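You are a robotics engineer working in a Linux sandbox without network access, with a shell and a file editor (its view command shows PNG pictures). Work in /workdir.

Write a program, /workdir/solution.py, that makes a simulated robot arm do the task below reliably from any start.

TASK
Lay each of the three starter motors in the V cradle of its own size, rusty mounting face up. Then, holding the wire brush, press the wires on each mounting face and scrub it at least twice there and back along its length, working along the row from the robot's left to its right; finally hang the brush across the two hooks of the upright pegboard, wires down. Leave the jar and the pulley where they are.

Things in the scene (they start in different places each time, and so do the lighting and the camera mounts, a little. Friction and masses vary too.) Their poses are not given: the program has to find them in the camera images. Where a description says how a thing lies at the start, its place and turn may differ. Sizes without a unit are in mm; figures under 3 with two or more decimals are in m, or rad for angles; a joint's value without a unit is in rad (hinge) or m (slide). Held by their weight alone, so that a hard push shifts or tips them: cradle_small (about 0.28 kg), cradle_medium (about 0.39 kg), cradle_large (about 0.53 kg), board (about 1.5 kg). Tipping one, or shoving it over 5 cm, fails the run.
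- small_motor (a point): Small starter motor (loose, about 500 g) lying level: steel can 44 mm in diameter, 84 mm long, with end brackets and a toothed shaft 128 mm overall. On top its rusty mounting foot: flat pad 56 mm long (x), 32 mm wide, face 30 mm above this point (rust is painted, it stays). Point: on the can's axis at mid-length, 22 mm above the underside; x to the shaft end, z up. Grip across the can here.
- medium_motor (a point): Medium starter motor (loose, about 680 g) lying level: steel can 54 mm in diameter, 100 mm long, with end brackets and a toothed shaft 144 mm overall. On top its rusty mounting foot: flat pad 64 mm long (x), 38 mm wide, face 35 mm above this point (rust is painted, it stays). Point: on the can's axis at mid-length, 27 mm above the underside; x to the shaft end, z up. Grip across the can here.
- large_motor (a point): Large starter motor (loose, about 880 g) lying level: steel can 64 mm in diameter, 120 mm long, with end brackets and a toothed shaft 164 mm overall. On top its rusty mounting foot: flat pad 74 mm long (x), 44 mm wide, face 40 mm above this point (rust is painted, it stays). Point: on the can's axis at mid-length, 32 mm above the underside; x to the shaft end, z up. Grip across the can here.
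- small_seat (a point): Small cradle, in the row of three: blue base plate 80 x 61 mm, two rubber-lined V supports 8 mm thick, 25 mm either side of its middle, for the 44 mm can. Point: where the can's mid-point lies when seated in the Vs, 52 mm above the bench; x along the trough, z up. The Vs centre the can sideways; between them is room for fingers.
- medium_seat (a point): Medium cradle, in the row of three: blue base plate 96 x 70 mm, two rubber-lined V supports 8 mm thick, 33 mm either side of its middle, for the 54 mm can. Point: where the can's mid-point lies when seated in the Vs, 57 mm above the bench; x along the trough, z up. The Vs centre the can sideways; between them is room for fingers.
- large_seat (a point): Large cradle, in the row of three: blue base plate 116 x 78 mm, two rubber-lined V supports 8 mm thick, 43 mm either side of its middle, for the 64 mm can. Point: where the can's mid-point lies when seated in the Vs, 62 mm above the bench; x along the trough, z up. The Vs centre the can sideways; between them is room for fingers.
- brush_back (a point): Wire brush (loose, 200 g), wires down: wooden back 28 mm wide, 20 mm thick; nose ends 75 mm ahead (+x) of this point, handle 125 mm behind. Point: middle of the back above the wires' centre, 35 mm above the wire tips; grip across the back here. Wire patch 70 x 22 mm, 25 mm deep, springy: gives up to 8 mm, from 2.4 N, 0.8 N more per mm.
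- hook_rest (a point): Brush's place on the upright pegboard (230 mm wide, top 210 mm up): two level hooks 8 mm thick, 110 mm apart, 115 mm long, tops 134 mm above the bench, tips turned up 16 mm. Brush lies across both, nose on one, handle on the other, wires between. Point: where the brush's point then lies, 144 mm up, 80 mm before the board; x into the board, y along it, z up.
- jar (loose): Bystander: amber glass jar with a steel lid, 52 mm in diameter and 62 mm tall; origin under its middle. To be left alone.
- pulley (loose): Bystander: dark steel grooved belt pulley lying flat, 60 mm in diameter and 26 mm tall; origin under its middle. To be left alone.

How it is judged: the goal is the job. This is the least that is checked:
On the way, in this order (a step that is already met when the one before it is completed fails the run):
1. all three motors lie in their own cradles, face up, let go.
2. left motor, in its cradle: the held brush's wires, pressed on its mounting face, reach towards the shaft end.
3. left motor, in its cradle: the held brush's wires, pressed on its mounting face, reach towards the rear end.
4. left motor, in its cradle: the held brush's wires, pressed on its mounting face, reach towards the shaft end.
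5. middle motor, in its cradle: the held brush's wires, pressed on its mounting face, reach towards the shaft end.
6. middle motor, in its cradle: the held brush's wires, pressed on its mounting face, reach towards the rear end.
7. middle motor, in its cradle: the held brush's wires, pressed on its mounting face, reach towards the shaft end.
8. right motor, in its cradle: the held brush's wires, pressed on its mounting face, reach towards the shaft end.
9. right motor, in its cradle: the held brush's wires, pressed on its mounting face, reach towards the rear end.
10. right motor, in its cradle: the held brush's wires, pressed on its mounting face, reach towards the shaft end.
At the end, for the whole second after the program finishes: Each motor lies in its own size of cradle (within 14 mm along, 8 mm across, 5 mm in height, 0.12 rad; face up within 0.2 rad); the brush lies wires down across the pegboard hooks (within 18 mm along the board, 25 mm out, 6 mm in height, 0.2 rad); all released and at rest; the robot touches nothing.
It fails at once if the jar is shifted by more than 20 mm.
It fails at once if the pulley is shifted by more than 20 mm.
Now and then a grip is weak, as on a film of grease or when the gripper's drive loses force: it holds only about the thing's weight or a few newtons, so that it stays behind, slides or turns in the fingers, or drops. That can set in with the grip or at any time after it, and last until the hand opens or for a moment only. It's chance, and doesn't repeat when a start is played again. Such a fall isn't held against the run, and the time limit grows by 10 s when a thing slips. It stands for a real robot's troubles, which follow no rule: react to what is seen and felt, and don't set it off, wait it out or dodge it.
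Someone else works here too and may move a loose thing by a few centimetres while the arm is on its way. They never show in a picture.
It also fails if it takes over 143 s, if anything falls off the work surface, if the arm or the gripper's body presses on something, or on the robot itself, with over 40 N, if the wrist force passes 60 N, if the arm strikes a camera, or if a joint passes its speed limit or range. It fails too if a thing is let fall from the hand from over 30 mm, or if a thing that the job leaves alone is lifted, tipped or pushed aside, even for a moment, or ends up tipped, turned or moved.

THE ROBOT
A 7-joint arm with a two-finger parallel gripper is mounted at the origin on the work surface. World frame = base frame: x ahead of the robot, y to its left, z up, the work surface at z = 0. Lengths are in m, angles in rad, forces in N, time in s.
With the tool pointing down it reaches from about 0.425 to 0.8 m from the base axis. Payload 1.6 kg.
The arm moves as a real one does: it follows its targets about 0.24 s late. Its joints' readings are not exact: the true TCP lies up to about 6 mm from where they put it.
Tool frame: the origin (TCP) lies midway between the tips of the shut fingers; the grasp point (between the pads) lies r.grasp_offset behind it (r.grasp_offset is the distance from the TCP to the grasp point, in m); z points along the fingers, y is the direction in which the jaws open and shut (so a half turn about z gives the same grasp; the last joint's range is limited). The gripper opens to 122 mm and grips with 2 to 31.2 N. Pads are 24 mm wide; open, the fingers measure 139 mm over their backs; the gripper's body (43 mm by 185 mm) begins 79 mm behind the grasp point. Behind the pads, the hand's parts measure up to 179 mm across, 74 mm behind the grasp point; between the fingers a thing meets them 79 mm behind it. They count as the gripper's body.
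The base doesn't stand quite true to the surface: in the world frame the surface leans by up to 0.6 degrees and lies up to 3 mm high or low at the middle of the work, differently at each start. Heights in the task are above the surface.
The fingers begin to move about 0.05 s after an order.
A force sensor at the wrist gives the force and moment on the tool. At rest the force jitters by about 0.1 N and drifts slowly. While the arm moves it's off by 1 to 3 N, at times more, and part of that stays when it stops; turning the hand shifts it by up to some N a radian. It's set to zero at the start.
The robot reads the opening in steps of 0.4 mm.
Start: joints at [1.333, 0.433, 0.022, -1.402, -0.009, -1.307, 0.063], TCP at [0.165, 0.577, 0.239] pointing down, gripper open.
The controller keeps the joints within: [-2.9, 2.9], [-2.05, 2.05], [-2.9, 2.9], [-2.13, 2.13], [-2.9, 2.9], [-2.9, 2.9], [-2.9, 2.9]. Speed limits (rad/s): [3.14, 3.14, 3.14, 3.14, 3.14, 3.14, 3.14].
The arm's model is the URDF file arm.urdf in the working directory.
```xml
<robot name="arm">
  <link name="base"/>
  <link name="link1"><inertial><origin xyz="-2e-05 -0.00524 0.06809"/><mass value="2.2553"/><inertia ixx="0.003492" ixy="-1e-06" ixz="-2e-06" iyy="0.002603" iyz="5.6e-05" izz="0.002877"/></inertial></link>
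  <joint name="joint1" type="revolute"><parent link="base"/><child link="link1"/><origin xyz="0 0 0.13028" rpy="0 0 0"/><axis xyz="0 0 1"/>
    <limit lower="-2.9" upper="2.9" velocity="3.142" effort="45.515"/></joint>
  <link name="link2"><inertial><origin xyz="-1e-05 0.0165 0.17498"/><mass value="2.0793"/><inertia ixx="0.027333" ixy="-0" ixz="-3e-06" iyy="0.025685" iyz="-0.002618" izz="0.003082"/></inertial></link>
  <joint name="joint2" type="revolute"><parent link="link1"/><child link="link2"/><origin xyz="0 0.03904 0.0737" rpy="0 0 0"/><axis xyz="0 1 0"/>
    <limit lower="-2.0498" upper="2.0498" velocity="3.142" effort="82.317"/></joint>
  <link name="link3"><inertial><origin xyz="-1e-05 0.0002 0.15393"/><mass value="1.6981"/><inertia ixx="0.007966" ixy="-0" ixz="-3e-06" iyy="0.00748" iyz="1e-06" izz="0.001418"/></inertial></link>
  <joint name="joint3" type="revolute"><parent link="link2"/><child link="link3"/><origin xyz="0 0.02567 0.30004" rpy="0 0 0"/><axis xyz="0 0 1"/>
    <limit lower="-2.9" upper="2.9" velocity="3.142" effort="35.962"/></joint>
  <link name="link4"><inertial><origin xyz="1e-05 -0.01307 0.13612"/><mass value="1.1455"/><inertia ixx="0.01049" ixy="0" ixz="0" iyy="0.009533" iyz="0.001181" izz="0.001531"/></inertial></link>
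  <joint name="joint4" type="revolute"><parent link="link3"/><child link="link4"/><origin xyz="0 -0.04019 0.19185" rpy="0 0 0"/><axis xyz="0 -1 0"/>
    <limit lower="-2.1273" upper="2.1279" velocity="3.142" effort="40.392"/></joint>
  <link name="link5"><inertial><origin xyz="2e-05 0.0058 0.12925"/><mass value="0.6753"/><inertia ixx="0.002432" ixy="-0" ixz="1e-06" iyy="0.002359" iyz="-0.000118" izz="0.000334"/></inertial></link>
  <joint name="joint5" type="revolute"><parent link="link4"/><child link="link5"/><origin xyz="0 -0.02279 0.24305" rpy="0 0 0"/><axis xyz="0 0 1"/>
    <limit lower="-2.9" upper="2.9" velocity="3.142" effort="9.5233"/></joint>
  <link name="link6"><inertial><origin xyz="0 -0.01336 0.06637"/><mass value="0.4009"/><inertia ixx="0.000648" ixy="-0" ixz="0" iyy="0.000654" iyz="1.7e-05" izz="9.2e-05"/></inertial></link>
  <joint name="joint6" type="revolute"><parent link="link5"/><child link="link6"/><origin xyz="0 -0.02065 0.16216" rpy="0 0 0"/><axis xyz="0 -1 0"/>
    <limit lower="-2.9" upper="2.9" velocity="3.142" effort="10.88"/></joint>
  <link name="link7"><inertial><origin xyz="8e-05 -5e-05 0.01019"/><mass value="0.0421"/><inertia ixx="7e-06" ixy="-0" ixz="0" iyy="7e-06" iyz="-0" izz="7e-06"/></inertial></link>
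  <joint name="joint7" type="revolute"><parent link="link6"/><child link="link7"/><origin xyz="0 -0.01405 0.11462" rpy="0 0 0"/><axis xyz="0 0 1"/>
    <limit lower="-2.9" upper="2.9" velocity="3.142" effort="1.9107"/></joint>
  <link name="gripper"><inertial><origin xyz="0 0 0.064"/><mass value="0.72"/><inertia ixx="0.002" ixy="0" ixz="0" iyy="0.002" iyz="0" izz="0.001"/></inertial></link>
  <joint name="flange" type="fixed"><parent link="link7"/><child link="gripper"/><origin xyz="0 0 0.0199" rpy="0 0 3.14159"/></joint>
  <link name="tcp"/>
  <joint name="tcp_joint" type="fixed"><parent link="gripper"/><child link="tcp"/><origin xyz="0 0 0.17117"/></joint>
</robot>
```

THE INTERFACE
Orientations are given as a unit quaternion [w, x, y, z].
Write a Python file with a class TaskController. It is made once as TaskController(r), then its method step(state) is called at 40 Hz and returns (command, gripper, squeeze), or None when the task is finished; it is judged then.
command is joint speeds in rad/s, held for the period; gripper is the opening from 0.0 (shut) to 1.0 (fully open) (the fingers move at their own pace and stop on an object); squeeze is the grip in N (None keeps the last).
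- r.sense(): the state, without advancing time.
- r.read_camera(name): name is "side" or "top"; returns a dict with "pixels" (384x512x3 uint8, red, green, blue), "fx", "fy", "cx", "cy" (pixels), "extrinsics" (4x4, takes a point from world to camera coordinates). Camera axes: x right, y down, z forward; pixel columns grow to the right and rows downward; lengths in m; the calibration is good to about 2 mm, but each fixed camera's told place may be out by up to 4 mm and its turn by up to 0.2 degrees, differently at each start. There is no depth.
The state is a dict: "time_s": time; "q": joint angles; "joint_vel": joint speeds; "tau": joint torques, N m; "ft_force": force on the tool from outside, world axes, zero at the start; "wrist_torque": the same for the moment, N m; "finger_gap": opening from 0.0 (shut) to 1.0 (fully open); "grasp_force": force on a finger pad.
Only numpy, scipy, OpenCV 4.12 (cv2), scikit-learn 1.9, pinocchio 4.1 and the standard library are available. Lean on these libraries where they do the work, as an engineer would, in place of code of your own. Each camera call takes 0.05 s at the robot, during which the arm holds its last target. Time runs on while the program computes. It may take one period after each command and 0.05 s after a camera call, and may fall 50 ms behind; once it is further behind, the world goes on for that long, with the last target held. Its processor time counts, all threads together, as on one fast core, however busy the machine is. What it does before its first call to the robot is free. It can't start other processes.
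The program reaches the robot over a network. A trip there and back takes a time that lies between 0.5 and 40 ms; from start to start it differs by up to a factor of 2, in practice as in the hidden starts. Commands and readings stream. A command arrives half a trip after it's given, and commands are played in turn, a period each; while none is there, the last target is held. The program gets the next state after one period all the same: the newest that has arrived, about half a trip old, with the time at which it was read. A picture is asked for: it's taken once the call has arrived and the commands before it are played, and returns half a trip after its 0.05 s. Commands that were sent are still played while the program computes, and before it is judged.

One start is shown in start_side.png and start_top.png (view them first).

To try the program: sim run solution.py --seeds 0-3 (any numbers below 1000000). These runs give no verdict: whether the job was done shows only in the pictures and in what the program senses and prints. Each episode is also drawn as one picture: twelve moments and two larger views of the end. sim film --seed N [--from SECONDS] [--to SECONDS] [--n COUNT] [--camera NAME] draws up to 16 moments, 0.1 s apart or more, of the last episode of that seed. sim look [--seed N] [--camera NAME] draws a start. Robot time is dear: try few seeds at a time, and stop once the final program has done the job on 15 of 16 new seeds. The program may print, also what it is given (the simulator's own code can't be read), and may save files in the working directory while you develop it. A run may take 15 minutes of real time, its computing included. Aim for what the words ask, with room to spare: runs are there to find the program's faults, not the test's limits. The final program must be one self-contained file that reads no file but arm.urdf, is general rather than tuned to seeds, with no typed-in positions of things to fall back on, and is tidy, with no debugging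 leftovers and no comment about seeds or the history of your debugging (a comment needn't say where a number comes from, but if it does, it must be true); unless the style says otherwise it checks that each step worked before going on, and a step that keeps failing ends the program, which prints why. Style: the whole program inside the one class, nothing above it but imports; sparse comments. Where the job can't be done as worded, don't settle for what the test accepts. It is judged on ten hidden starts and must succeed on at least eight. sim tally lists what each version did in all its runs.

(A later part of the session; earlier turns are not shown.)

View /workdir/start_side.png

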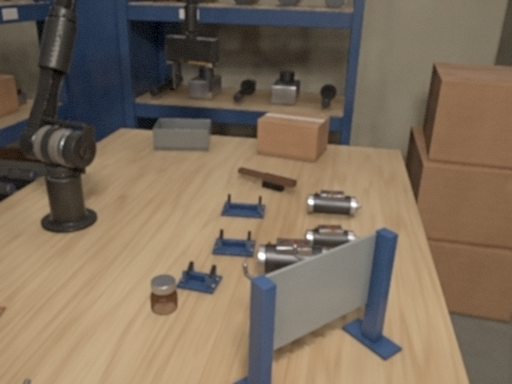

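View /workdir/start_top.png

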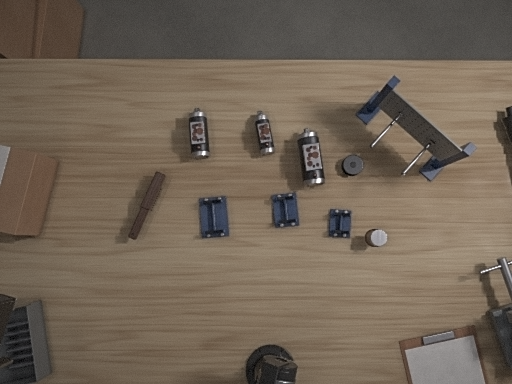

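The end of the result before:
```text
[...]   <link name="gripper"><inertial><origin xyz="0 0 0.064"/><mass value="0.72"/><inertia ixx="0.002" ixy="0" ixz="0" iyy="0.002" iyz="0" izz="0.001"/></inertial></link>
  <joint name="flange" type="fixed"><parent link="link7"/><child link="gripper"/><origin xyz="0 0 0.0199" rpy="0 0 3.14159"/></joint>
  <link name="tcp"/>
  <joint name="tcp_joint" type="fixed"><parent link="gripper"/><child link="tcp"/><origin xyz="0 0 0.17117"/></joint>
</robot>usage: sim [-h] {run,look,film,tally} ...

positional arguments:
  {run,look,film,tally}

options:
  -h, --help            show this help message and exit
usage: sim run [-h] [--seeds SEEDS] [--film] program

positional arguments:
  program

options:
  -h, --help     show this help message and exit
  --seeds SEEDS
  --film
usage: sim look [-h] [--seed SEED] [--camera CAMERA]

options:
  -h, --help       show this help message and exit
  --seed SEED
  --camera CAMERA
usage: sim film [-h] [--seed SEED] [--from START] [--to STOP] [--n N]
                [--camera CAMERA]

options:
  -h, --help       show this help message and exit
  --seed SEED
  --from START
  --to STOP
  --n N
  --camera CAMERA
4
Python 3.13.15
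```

```bash
cd /workdir; ls pics; sim tally; for s in 1 2; do sim look --seed $s; done; ls -la pics
```

```text
no runs yet
picture: /workdir/pics/look_1.png
picture: /workdir/pics/look_2.png
total 512
drwxr-xr-x 2 agent agent   4096 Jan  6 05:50 .
drwxr-xr-x 3 agent agent   4096 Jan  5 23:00 ..
-rw-r--r-- 1 agent agent 253266 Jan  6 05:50 look_1.png
-rw-r--r-- 1 agent agent 260730 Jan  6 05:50 look_2.png
```

View /workdir/pics/look_1.png

View /workdir/pics/look_2.png

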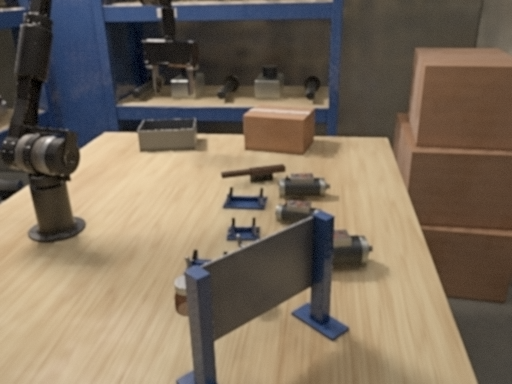

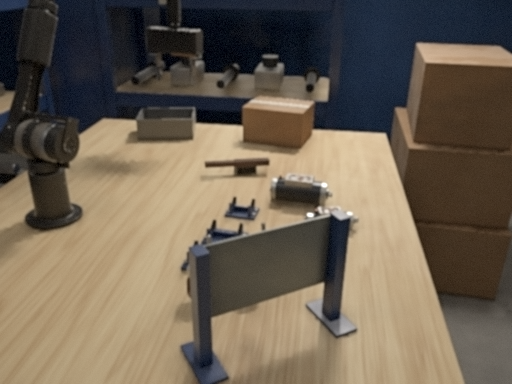

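```bash
cd /workdir; mkdir -p data; cat > cap.py <<'E'
import numpy as np, pickle, time
class TaskController:
    def __init__(s, r):
        s.r=r
    def step(s, st):
        r=s.r
        d=dict(top=[r.read_camera('top') for _ in range(3)], side=[r.read_camera('side') for _ in range(2)], st=st, go=r.grasp_offset)
        name='data/cap_%d.pkl'%int(time.time()*1000)
        pickle.dump(d,open(name,'wb'))
        print(name, r.grasp_offset, [a for a in dir(r) if a[0]!='_'])
        return None
E
time sim run cap.py --seeds 0-11; ls data pics
```

```text
seed 0: ran (1.56 s)
  peaks (forces smoothed over 0.04 s; joint_speed as a share of its limit): {'wrist_N': 1.19, 'joint_speed': 0.01}
  printed:
    data/cap_1799215505845.pkl 0.0115 ['IKError', 'grasp_offset', 'read_camera', 'sense']
seed 1: ran (1.57 s)
  peaks (forces smoothed over 0.04 s; joint_speed as a share of its limit): {'wrist_N': 2.54, 'joint_speed': 0.02}
  printed:
    data/cap_1799215505274.pkl 0.0115 ['IKError', 'grasp_offset', 'read_camera', 'sense']
seed 2: ran (1.56 s)
  peaks (forces smoothed over 0.04 s; joint_speed as a share of its limit): {'wrist_N': 1.31, 'joint_speed': 0.01}
  printed:
    data/cap_1799215505252.pkl 0.0115 ['IKError', 'grasp_offset', 'read_camera', 'sense']
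seed 3: ran (1.57 s)
  peaks (forces smoothed over 0.04 s; joint_speed as a share of its limit): {'wrist_N': 0.19, 'joint_speed': 0.0}
  printed:
    data/cap_1799215505835.pkl 0.0115 ['IKError', 'grasp_offset', 'read_camera', 'sense']
seed 4: ran (1.57 s)
  peaks (forces smoothed over 0.04 s; joint_speed as a share of its limit): {'wrist_N': 1.25, 'joint_speed': 0.01}
  printed:
    data/cap_1799215508851.pkl 0.0115 ['IKError', 'grasp_offset', 'read_camera', 'sense']
seed 5: ran (1.56 s)
  peaks (forces smoothed over 0.04 s; joint_speed as a share of its limit): {'wrist_N': 0.03, 'joint_speed': 0.0}
  printed:
    data/cap_1799215508890.pkl 0.0115 ['IKError', 'grasp_offset', 'read_camera', 'sense']
seed 6: ran (1.57 s)
  peaks (forces smoothed over 0.04 s; joint_speed as a share of its limit): {'wrist_N': 0.18, 'joint_speed': 0.0}
  printed:
    data/cap_1799215509608.pkl 0.0115 ['IKError', 'grasp_offset', 'read_camera', 'sense']
seed 7: ran (1.56 s)
  peaks (forces smoothed over 0.04 s; joint_speed as a share of its limit): {'wrist_N': 0.01, 'joint_speed': 0.0}
  printed:
    data/cap_1799215509419.pkl 0.0115 ['IKError', 'grasp_offset', 'read_camera', 'sense']
seed 8: ran (1.56 s)
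  peaks (forces smoothed over 0.04 s; joint_speed as a share of its limit): {'wrist_N': 0.03, 'joint_speed': 0.0}
  printed:
    data/cap_1799215512334.pkl 0.0115 ['IKError', 'grasp_offset', 'read_camera', 'sense']
seed 9: ran (1.56 s)
  peaks (forces smoothed over 0.04 s; joint_speed as a share of its limit): {'wrist_N': 1.19, 'joint_speed': 0.01}
  printed:
    data/cap_1799215512459.pkl 0.0115 ['IKError', 'grasp_offset', 'read_camera', 'sense']
seed 10: ran (1.57 s)
  peaks (forces smoothed over 0.04 s; joint_speed as a share of its limit): {'wrist_N': 0.12, 'joint_speed': 0.0}
  printed:
    data/cap_1799215513239.pkl 0.0115 ['IKError', 'grasp_offset', 'read_camera', 'sense']
seed 11: ran (1.56 s)
  peaks (forces smoothed over 0.04 s; joint_speed as a share of its limit): {'wrist_N': 0.07, 'joint_speed': 0.0}
  printed:
    data/cap_1799215513392.pkl 0.0115 ['IKError', 'grasp_offset', 'read_camera', 'sense']
12 run
data:
cap_1799215505252.pkl
cap_1799215505274.pkl
cap_1799215505835.pkl
cap_1799215505845.pkl
cap_1799215508851.pkl
cap_1799215508890.pkl
cap_1799215509419.pkl
cap_1799215509608.pkl
cap_1799215512334.pkl
cap_1799215512459.pkl
cap_1799215513239.pkl
cap_1799215513392.pkl

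pics:
look_1.png
look_2.png

real	0m11.463s
user	0m0.022s
sys	0m0.019s
```

```bash
cd /workdir/data; i=0; for n in 505845 505274 505252 505835 508851 508890 509608 509419 512334 512459 513239 513392; do mv cap_1799215$n.pkl s$i.pkl; i=$((i+1)); done; cd ..
cat > v.py <<'E'
import pickle,numpy as np,cv2
np.set_printoptions(precision=3,suppress=True)
T=[]
for i in range(12):
    d=pickle.load(open(f'data/s{i}.pkl','rb'))
    for n in('top','side'):
        c=d[n][0];E=np.array(c['extrinsics']);print(i,n,c['fx'],c['fy'],c['cx'],c['cy'],-E[:3,:3].T@E[:3,3],E[2,:3], np.std(d[n][0]['pixels'].astype(float)-d[n][1]['pixels']),[x['pixels'].mean().round(1) for x in d[n]])
    T.append(d['top'][0]['pixels'][...,::-1])
print(d['st'], d['top'][0].keys())
cv2.imwrite('pics/a.png',np.vstack([np.hstack(T[i*3:i*3+3]) for i in range(4)]))
E
python v.py
```

View /workdir/pics/a.png

```text
0 top 433.9964563822176 433.9964563822176 266.5778723648804 192.4165743604061 [0.366 0.003 1.243] [ 0.116  0.003 -0.993] 3.4107129567396397 [np.float64(105.5), np.float64(105.5), np.float64(105.5)]
0 side 488.1197939311196 488.1197939311196 251.13730632053432 193.09582915815292 [ 0.66  -1.034  0.547] [-0.139  0.914 -0.382] 3.3760827450919546 [np.float64(102.6), np.float64(102.6)]
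1 top 433.9964563822176 433.9964563822176 266.5778723648804 192.4165743604061 [0.36  0.02  1.265] [ 0.116 -0.002 -0.993] 3.6268180330577033 [np.float64(98.6), np.float64(98.6), np.float64(98.6)]
1 side 488.1197939311196 488.1197939311196 251.13730632053432 193.09582915815292 [ 0.664 -1.015  0.564] [-0.144  0.905 -0.4  ] 3.097951243280293 [np.float64(109.1), np.float64(109.1)]
2 top 433.9964563822176 433.9964563822176 266.5778723648804 192.4165743604061 [0.357 0.028 1.268] [ 0.121 -0.019 -0.992] 3.604178664827772 [np.float64(96.9), np.float64(96.9), np.float64(96.9)]
2 side 488.1197939311196 488.1197939311196 251.13730632053432 193.09582915815292 [ 0.655 -1.018  0.58 ] [-0.127  0.899 -0.418] 3.427207881708852 [np.float64(97.1), np.float64(97.1)]
3 top 433.9964563822176 433.9964563822176 266.5778723648804 192.4165743604061 [0.361 0.017 1.264] [ 0.1    0.014 -0.995] 3.4932473086579634 [np.float64(99.4), np.float64(99.4), np.float64(99.4)]
3 side 488.1197939311196 488.1197939311196 251.13730632053432 193.09582915815292 [ 0.635 -1.01   0.546] [-0.134  0.912 -0.388] 2.6826617921077265 [np.float64(105.6), np.float64(105.6)]
4 top 433.9964563822176 433.9964563822176 266.5778723648804 192.4165743604061 [0.359 0.009 1.269] [ 0.123  0.016 -0.992] 3.571755836824901 [np.float64(101.4), np.float64(101.4), np.float64(101.4)]
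4 side 488.1197939311196 488.1197939311196 251.13730632053432 193.09582915815292 [ 0.678 -1.042  0.583] [-0.176  0.9   -0.399] 2.780118002772178 [np.float64(113.1), np.float64(113.1)]
5 top 433.9964563822176 433.9964563822176 266.5778723648804 192.4165743604061 [0.361 0.02  1.253] [ 0.11  -0.01  -0.994] 3.5358913359899447 [np.float64(96.1), np.float64(96.1), np.float64(96.1)]
5 side 488.1197939311196 488.1197939311196 251.13730632053432 193.09582915815292 [ 0.643 -1.023  0.558] [-0.137  0.916 -0.378] 2.6042889738231145 [np.float64(109.7), np.float64(109.7)]
6 top 433.9964563822176 433.9964563822176 266.5778723648804 192.4165743604061 [0.397 0.002 1.258] [ 0.092  0.003 -0.996] 3.479939238621005 [np.float64(96.8), np.float64(96.8), np.float64(96.8)]
6 side 488.1197939311196 488.1197939311196 251.13730632053432 193.09582915815292 [ 0.665 -1.031  0.561] [-0.158  0.912 -0.378] 2.4969615220521484 [np.float64(109.5), np.float64(109.5)]
7 top 433.9964563822176 433.9964563822176 266.5778723648804 192.4165743604061 [0.344 0.001 1.247] [ 0.132  0.025 -0.991] 3.4135070109842296 [np.float64(102.1), np.float64(102.1), np.float64(102.1)]
7 side 488.1197939311196 488.1197939311196 251.13730632053432 193.09582915815292 [ 0.64  -1.04   0.562] [-0.137  0.907 -0.397] 2.5299908033289227 [np.float64(107.0), np.float64(107.0)]
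8 top 433.9964563822176 433.9964563822176 266.5778723648804 192.4165743604061 [0.384 0.03  1.259] [ 0.095 -0.027 -0.995] 3.430943153248688 [np.float64(103.4), np.float64(103.4), np.float64(103.4)]
8 side 488.1197939311196 488.1197939311196 251.13730632053432 193.09582915815292 [ 0.676 -1.027  0.588] [-0.154  0.903 -0.401] 2.3988795675499306 [np.float64(109.4), np.float64(109.4)]
9 top 433.9964563822176 433.9964563822176 266.5778723648804 192.4165743604061 [0.367 0.023 1.267] [ 0.118 -0.008 -0.993] 3.594382979211535 [np.float64(98.4), np.float64(98.4), np.float64(98.4)]
9 side 488.1197939311196 488.1197939311196 251.13730632053432 193.09582915815292 [ 0.678 -1.013  0.575] [-0.151  0.902 -0.404] 2.8207425624346305 [np.float64(108.7), np.float64(108.7)]
10 top 433.9964563822176 433.9964563822176 266.5778723648804 192.4165743604061 [0.395 0.009 1.274] [ 0.07  -0.003 -0.998] 3.5088167049311627 [np.float64(97.4), np.float64(97.4), np.float64(97.4)]
10 side 488.1197939311196 488.1197939311196 251.13730632053432 193.09582915815292 [ 0.679 -1.014  0.583] [-0.157  0.901 -0.403] 2.5269033810976094 [np.float64(106.3), np.float64(106.3)]
11 top 433.9964563822176 433.9964563822176 266.5778723648804 192.4165743604061 [0.353 0.016 1.27 ] [ 0.122  0.01  -0.993] 3.488662830272258 [np.float64(103.5), np.float64(103.5), np.float64(103.5)]
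11 side 488.1197939311196 488.1197939311196 251.13730632053432 193.09582915815292 [ 0.664 -1.03   0.592] [-0.162  0.898 -0.41 ] 2.2945296422546355 [np.float64(115.2), np.float64(115.2)]
{'time_s': 0.0, 'q': array([ 1.329,  0.433,  0.026, -1.402, -0.006, -1.307,  0.064]), 'joint_vel': array([-0.002, -0.003, -0.002,  0.001, -0.003, -0.001, -0.003]), 'tau': array([  0.122, -25.987,  -1.111,  10.756,  -0.445,  -0.314,   0.025]), 'ft_force': array([0., 0., 0.]), 'wrist_torque': array([ 0.001, -0.007, -0.005]), 'grasp_force': 0.0, 'finger_gap': 1.0} dict_keys(['pixels', 'fx', 'fy', 'cx', 'cy', 'extrinsics'])
```

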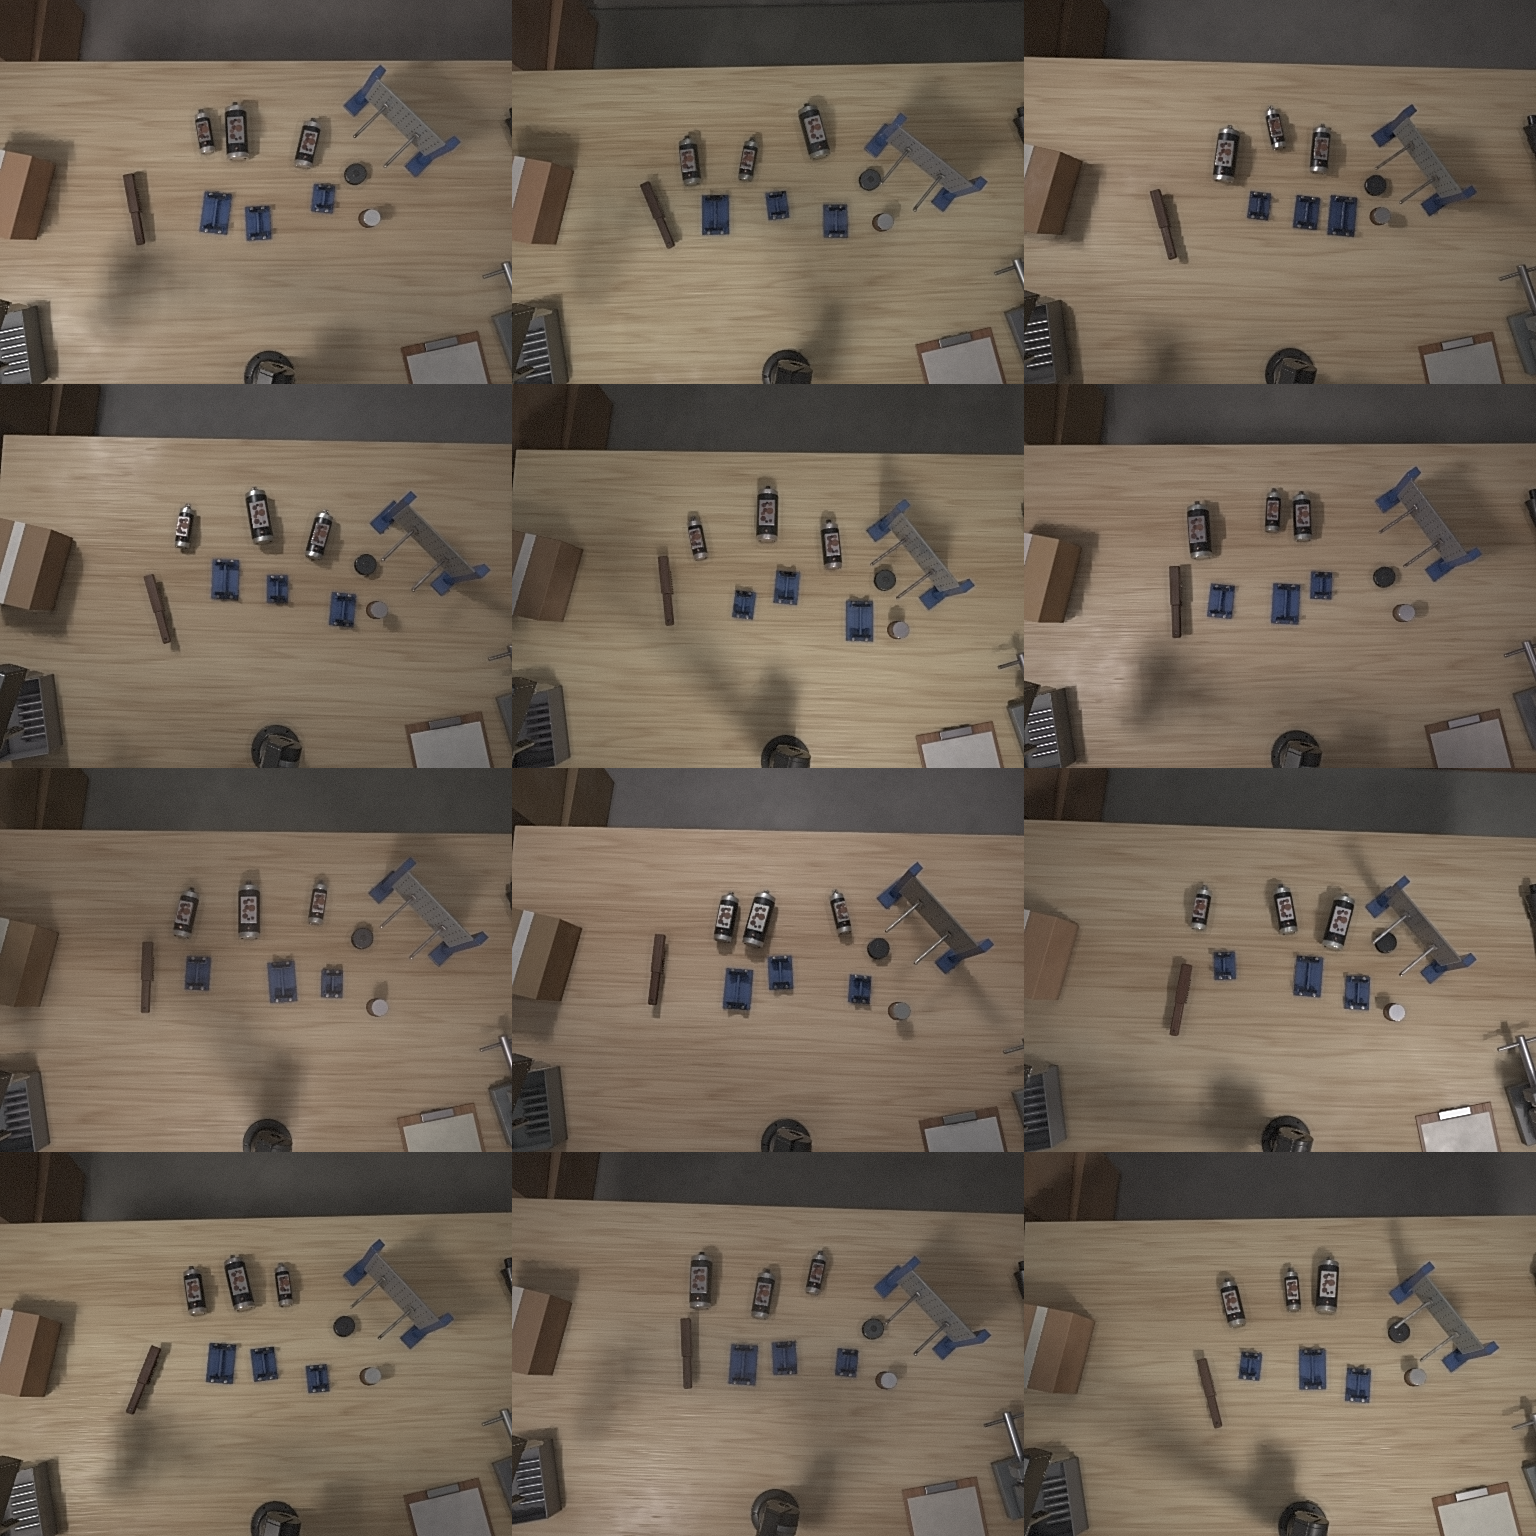

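```bash
cd /workdir; cat > v.py <<'E'
import pickle,numpy as np,cv2
T=[];S=[]
for i in (0,7,6):
    d=pickle.load(open(f'data/s{i}.pkl','rb'))
    im=np.mean([x['pixels'] for x in d['top']],0)[...,::-1]
    T.append(cv2.resize(np.clip(im[60:260,110:490]*1.4,0,255).astype('u1'),None,fx=4,fy=4,interpolation=cv2.INTER_CUBIC))
    im=np.mean([x['pixels'] for x in d['side']],0)[...,::-1]
    S.append(cv2.resize(np.clip(im[130:384,130:430]*1.2,0,255).astype('u1'),None,fx=3,fy=3,interpolation=cv2.INTER_CUBIC))
cv2.imwrite('pics/a.png',np.vstack(T[:2]))
cv2.imwrite('pics/b.png',np.hstack(S[:2]))
E
python v.py
```

View /workdir/pics/a.png

View /workdir/pics/b.png

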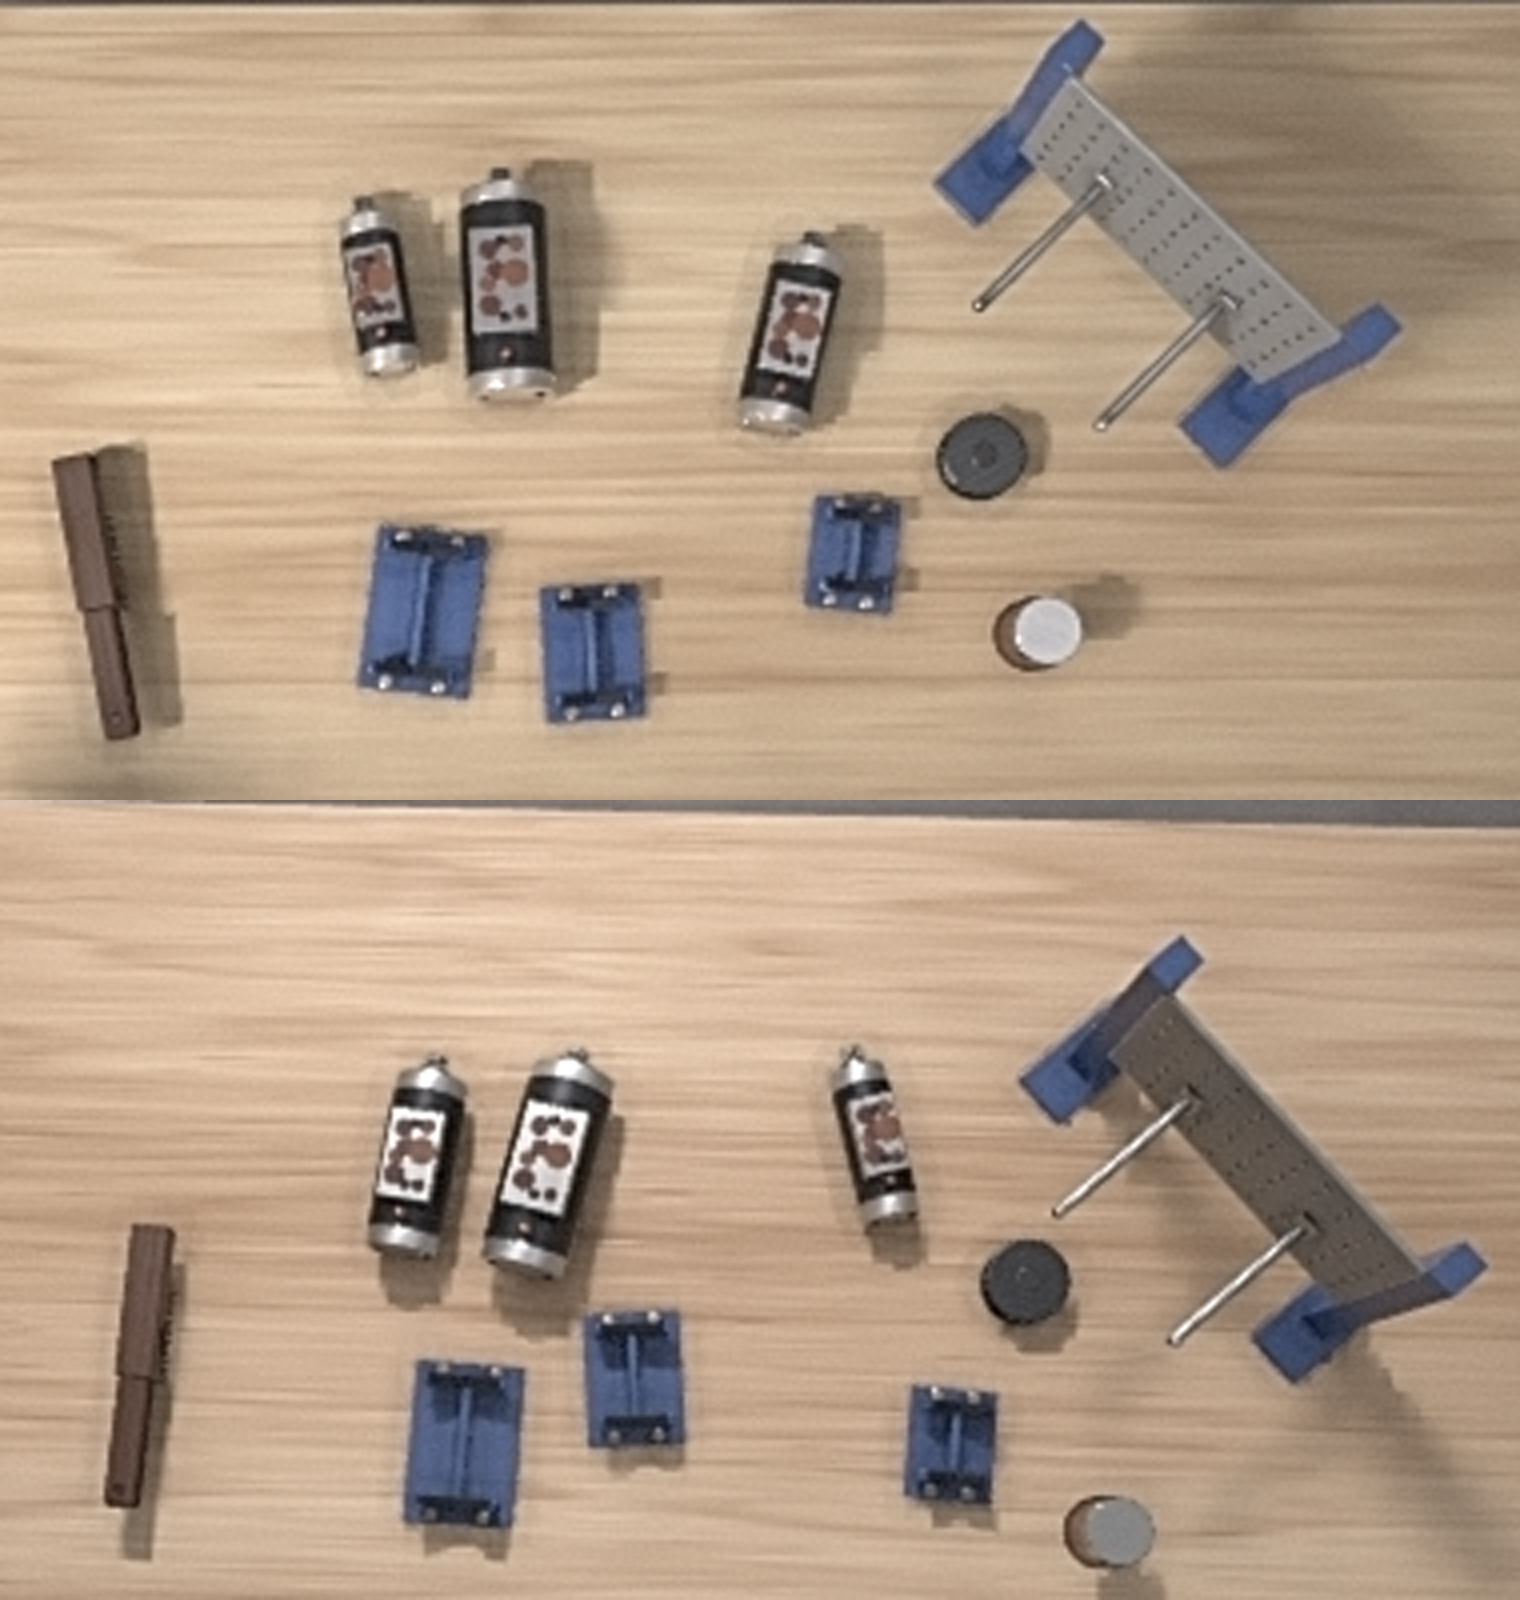

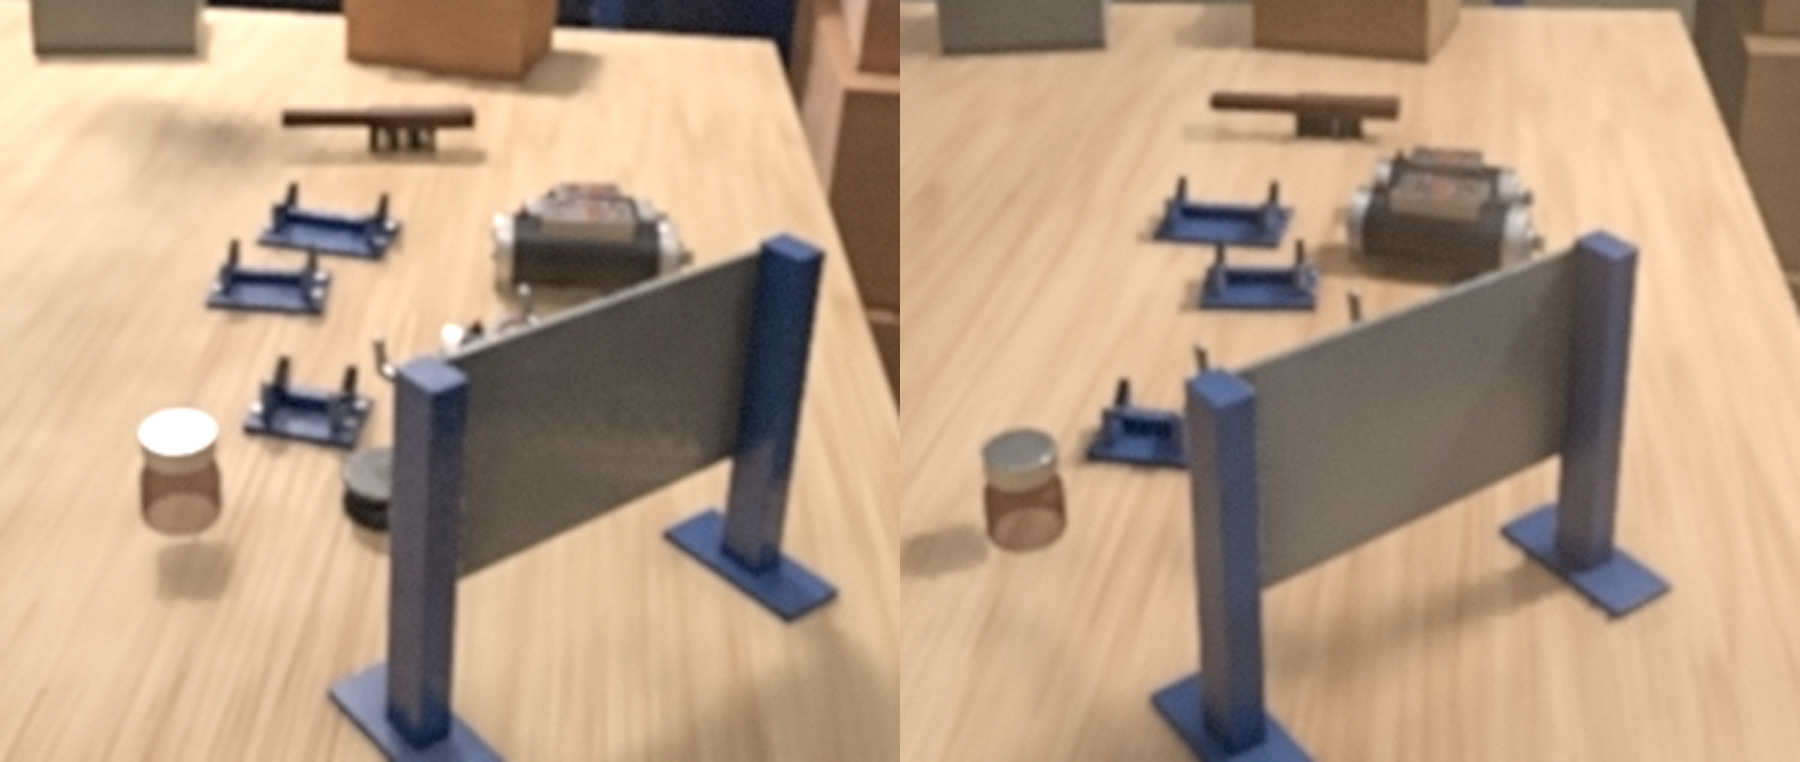

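```bash
cd /workdir; cat > v.py <<'E'
import pickle,numpy as np,cv2
T=[]
for i in (0,3,6,10):
    d=pickle.load(open(f'data/s{i}.pkl','rb'))
    im=np.mean([x['pixels'] for x in d['top'][:2]],0).astype('f4')
    L=np.log(cv2.GaussianBlur(im,(0,0),.6)+8)
    w=np.median(L[100:300,100:400].reshape(-1,3),0);print(np.exp(w))
    L=L-w
    a=L[...,2]-L[...,0]; b=L[...,0]-L[...,1]; l=L.mean(2)
    row=[np.clip(128+x[60:270,120:490]*k,0,255).astype('u1') for x,k in((l,80),(a,150),(b,600))]
    T.append(np.hstack(row))
cv2.imwrite('pics/a.png',cv2.resize(np.vstack(T),None,fx=1.8,fy=1.8,interpolation=cv2.INTER_CUBIC))
T=[]
for i,(u,v) in ((0,(222,132)),(7,(232,150)),(10,(190,130)),(3,(258,132))):
    d=pickle.load(open(f'data/s{i}.pkl','rb'))
    im=np.mean([x['pixels'] for x in d['top']],0)[...,::-1]
    T.append(cv2.resize(np.clip(im[v-38:v+38,u-38:u+38]*1.5,0,255).astype('u1'),None,fx=9,fy=9,interpolation=cv2.INTER_CUBIC))
cv2.imwrite('pics/b.png',np.vstack([np.hstack(T[:2]),np.hstack(T[2:])]))
E
python v.py
```

View /workdir/pics/a.png

View /workdir/pics/b.png

```text
[147.8667  130.51591 110.87618]
[142.8969  126.38473 106.93408]
[136.2269  118.00569 100.47434]
[134.91243 119.23246 102.26094]
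```

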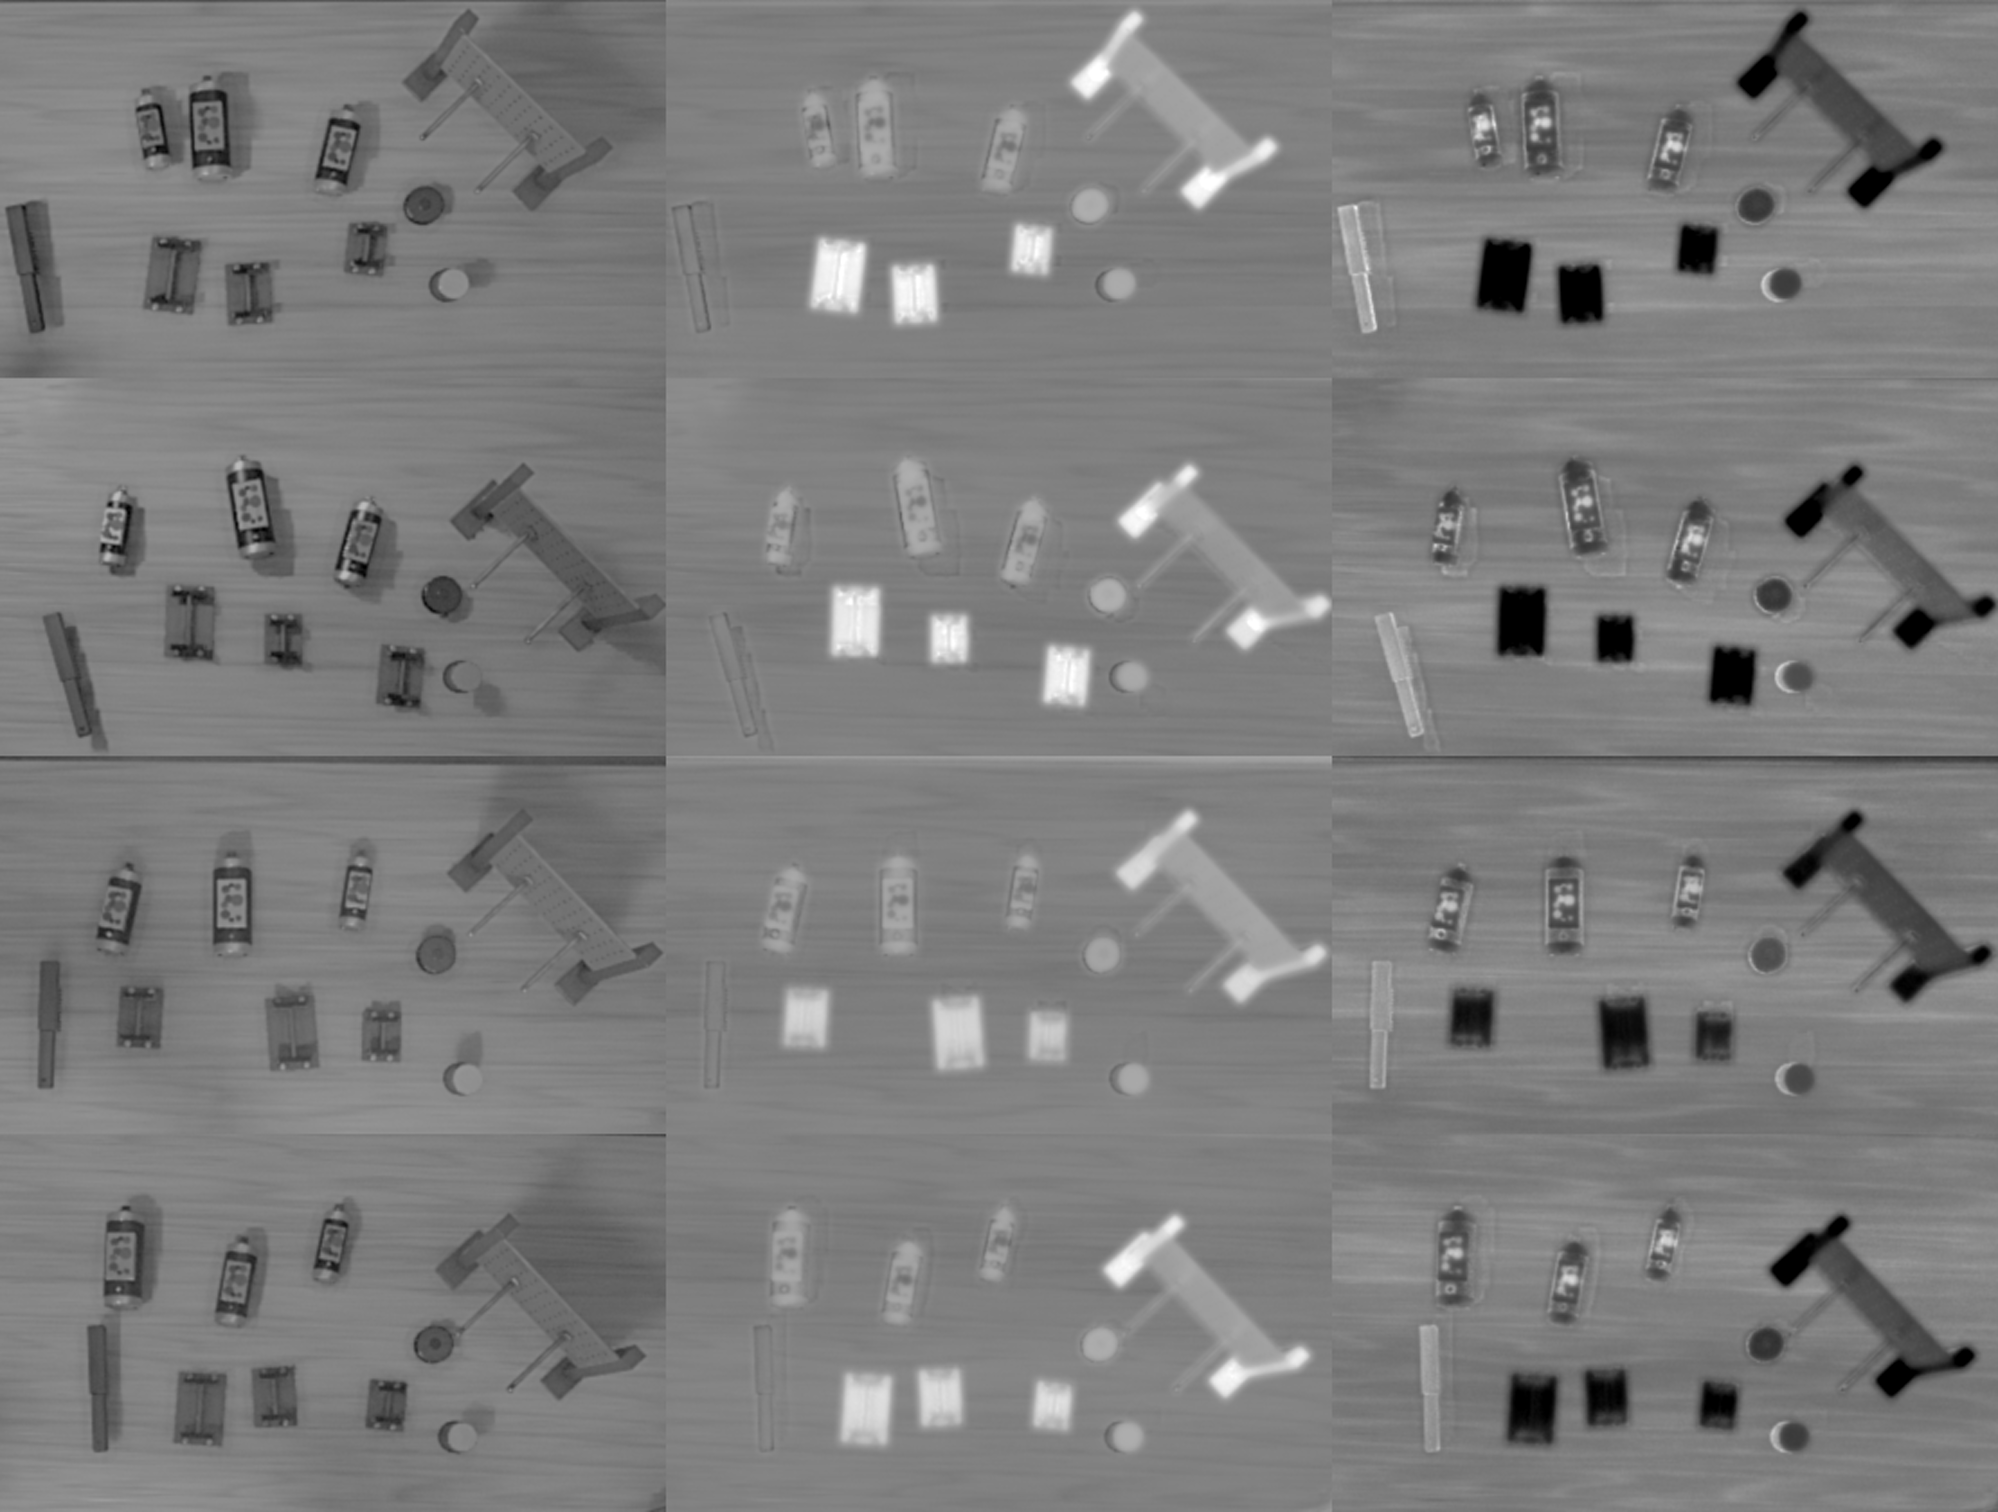

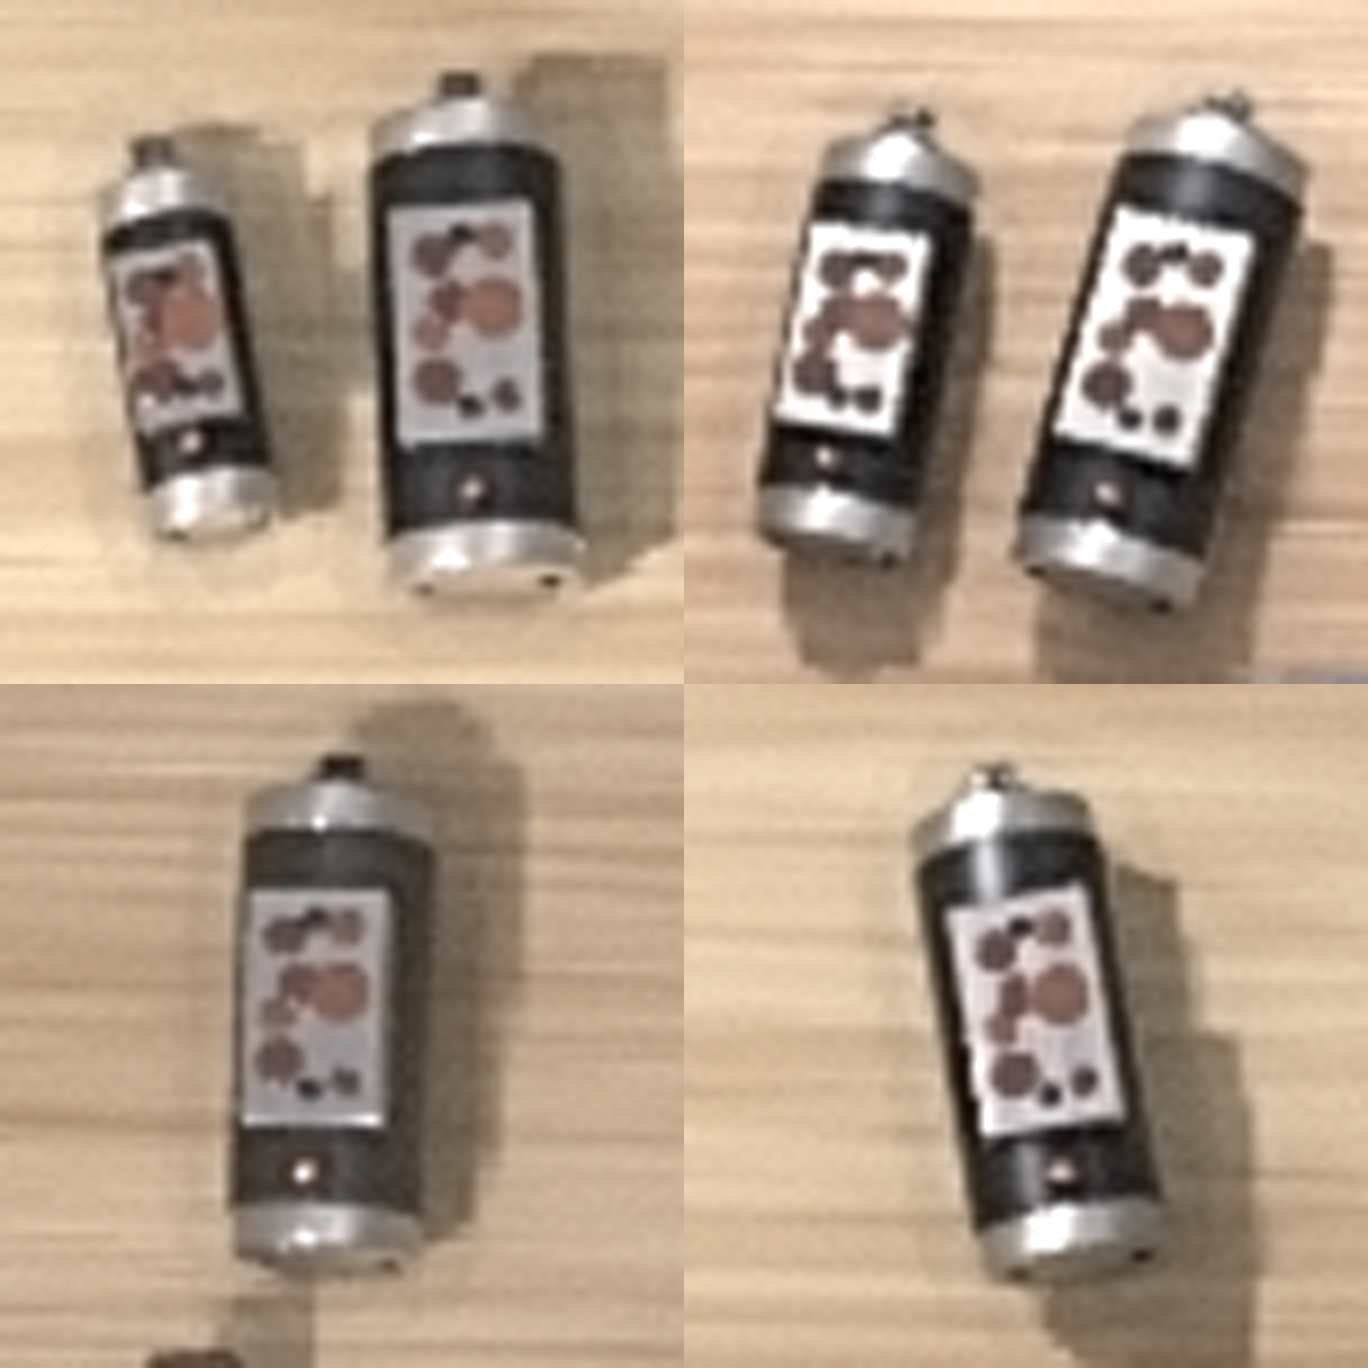

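```bash
cd /workdir; cat > proto.py <<'E'
import pickle,numpy as np,cv2,itertools
from scipy.optimize import minimize
from scipy.spatial.transform import Rotation as Rot
np.set_printoptions(precision=4,suppress=True,linewidth=150)
def view(shots):
    c=shots[0];im=np.mean([s['pixels'] for s in shots],0).astype('f4')
    E=np.array(c['extrinsics']);K=np.array([[c['fx'],0,c['cx']],[0,c['fy'],c['cy']],[0,0,1]])
    L=np.log(cv2.GaussianBlur(im,(0,0),.6)+8)
    F=np.dstack([L.mean(2),L[...,2]-L[...,0],L[...,0]-L[...,1]])
    F-=np.median(F[130:330:4,100:400:4].reshape(-1,3),0)
    return dict(P=K@E[:3],eye=-E[:3,:3].T@E[:3,3],F=F,im=im)
def proj(v,p):
    h=p@v['P'][:,:3].T+v['P'][:,3];return h[...,:2]/h[...,2:]
def back(v,uv,z):
    d=np.linalg.solve(v['P'][:,:3],np.r_[uv,1]);return v['eye']+d*(z-v['eye'][2])/d[2]
def tri(vs,uvs):
    A=[]
    for v,(a,b) in zip(vs,uvs):A+=[v['P'][0]-a*v['P'][2],v['P'][1]-b*v['P'][2]]
    A=np.array(A);return np.linalg.lstsq(A[:,:3],-A[:,3],rcond=None)[0]
def load(i):
    d=pickle.load(open(f'data/s{i}.pkl','rb'));return view(d['top']),view(d['side'])
if __name__=='__main__':
    T=lambda u,v:((u+.5)/4-.5+110,(v%800+.5)/4-.5+60); S=lambda u,v:((u%900+.5)/3-.5+130,(v+.5)/3-.5+130)
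    for i,pts,ft,hk in((0,[((1081,42),(793,247)),((1379,327),(432,374)),((1102,426),(378,343))],[(935,183),(977,226),(1181,425),(1223,468)],[(977,308),(1103,183),(1100,429),(1227,303)]),
                 (7,[((1179,961),(1607,243)),((1464,1267),(1222,385)),((1176,1340),(1200,348))],[(1020,1082),(1061,1124),(1254,1339),(1295,1384)],[(1055,1215),(1190,1100),(1172,1343),(1308,1225)])):
        vs=load(i)
        P=[tri(vs,(T(*a),S(*b))) for a,b in pts];print(np.array(P),np.linalg.norm(P[0]-P[1]))
        c=(P[0]+P[1])/2;c[2]=0;y=P[0]-P[1];y[2]=0;y/=np.linalg.norm(y);R=np.array([np.cross(y,[0,0,1]),y,[0,0,1]])
        print('tip',R@(P[2]-c))
        print('feet',[R@(back(vs[0],T(*f),.006)-c) for f in ft])
        print('hooks',[R@(back(vs[0],T(*f),.13)-c) for f in hk])
        if i==0:
            print([R@(back(vs[1],S(*f),.006)-c) for f in[(666,534),(713,511),(837,590),(789,615)]])
            print('brush',np.array([back(vs[0],T(*f),.045) for f in[(52,459),(93,452),(78,611),(116,605),(105,740),(135,735)]]))
E
python proto.py
```

```text
[[ 0.7848 -0.2754  0.2151]
 [ 0.6053 -0.4491  0.2147]
 [ 0.5586 -0.2986  0.1459]] 0.2498179089276719
tip [-0.1407 -0.0538  0.1459]
feet [array([-0.0519,  0.1495,  0.006 ]), array([-0.0531,  0.1052,  0.006 ]), array([-0.0539, -0.1009,  0.006 ]), array([-0.0551, -0.1436,  0.006 ])]
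hooks [array([-0.1366,  0.0579,  0.13  ]), array([-0.0168,  0.0586,  0.13  ]), array([-0.1371, -0.0541,  0.13  ]), array([-0.0174, -0.0543,  0.13  ])]
[array([-0.0496,  0.1016,  0.006 ]), array([-0.0501,  0.1443,  0.006 ]), array([0.0459, 0.1446, 0.006 ]), array([0.0449, 0.1033, 0.006 ])]
brush [[0.5593 0.4081 0.045 ]
 [0.564  0.3796 0.045 ]
 [0.4527 0.3867 0.045 ]
 [0.4567 0.3605 0.045 ]
 [0.364  0.3654 0.045 ]
 [0.3673 0.3449 0.045 ]]
[[ 0.7173 -0.3039  0.216 ]
 [ 0.5326 -0.4704  0.2147]
 [ 0.4927 -0.3192  0.1464]] 0.2486958062455791
tip [-0.139  -0.0527  0.1464]
feet [array([-0.0521,  0.1482,  0.006 ]), array([-0.0507,  0.1054,  0.006 ]), array([-0.0529, -0.1008,  0.006 ]), array([-0.053 , -0.1433,  0.006 ])]
hooks [array([-0.1372,  0.0576,  0.13  ]), array([-0.0186,  0.057 ,  0.13  ]), array([-0.1368, -0.0534,  0.13  ]), array([-0.0177, -0.0538,  0.13  ])]
```

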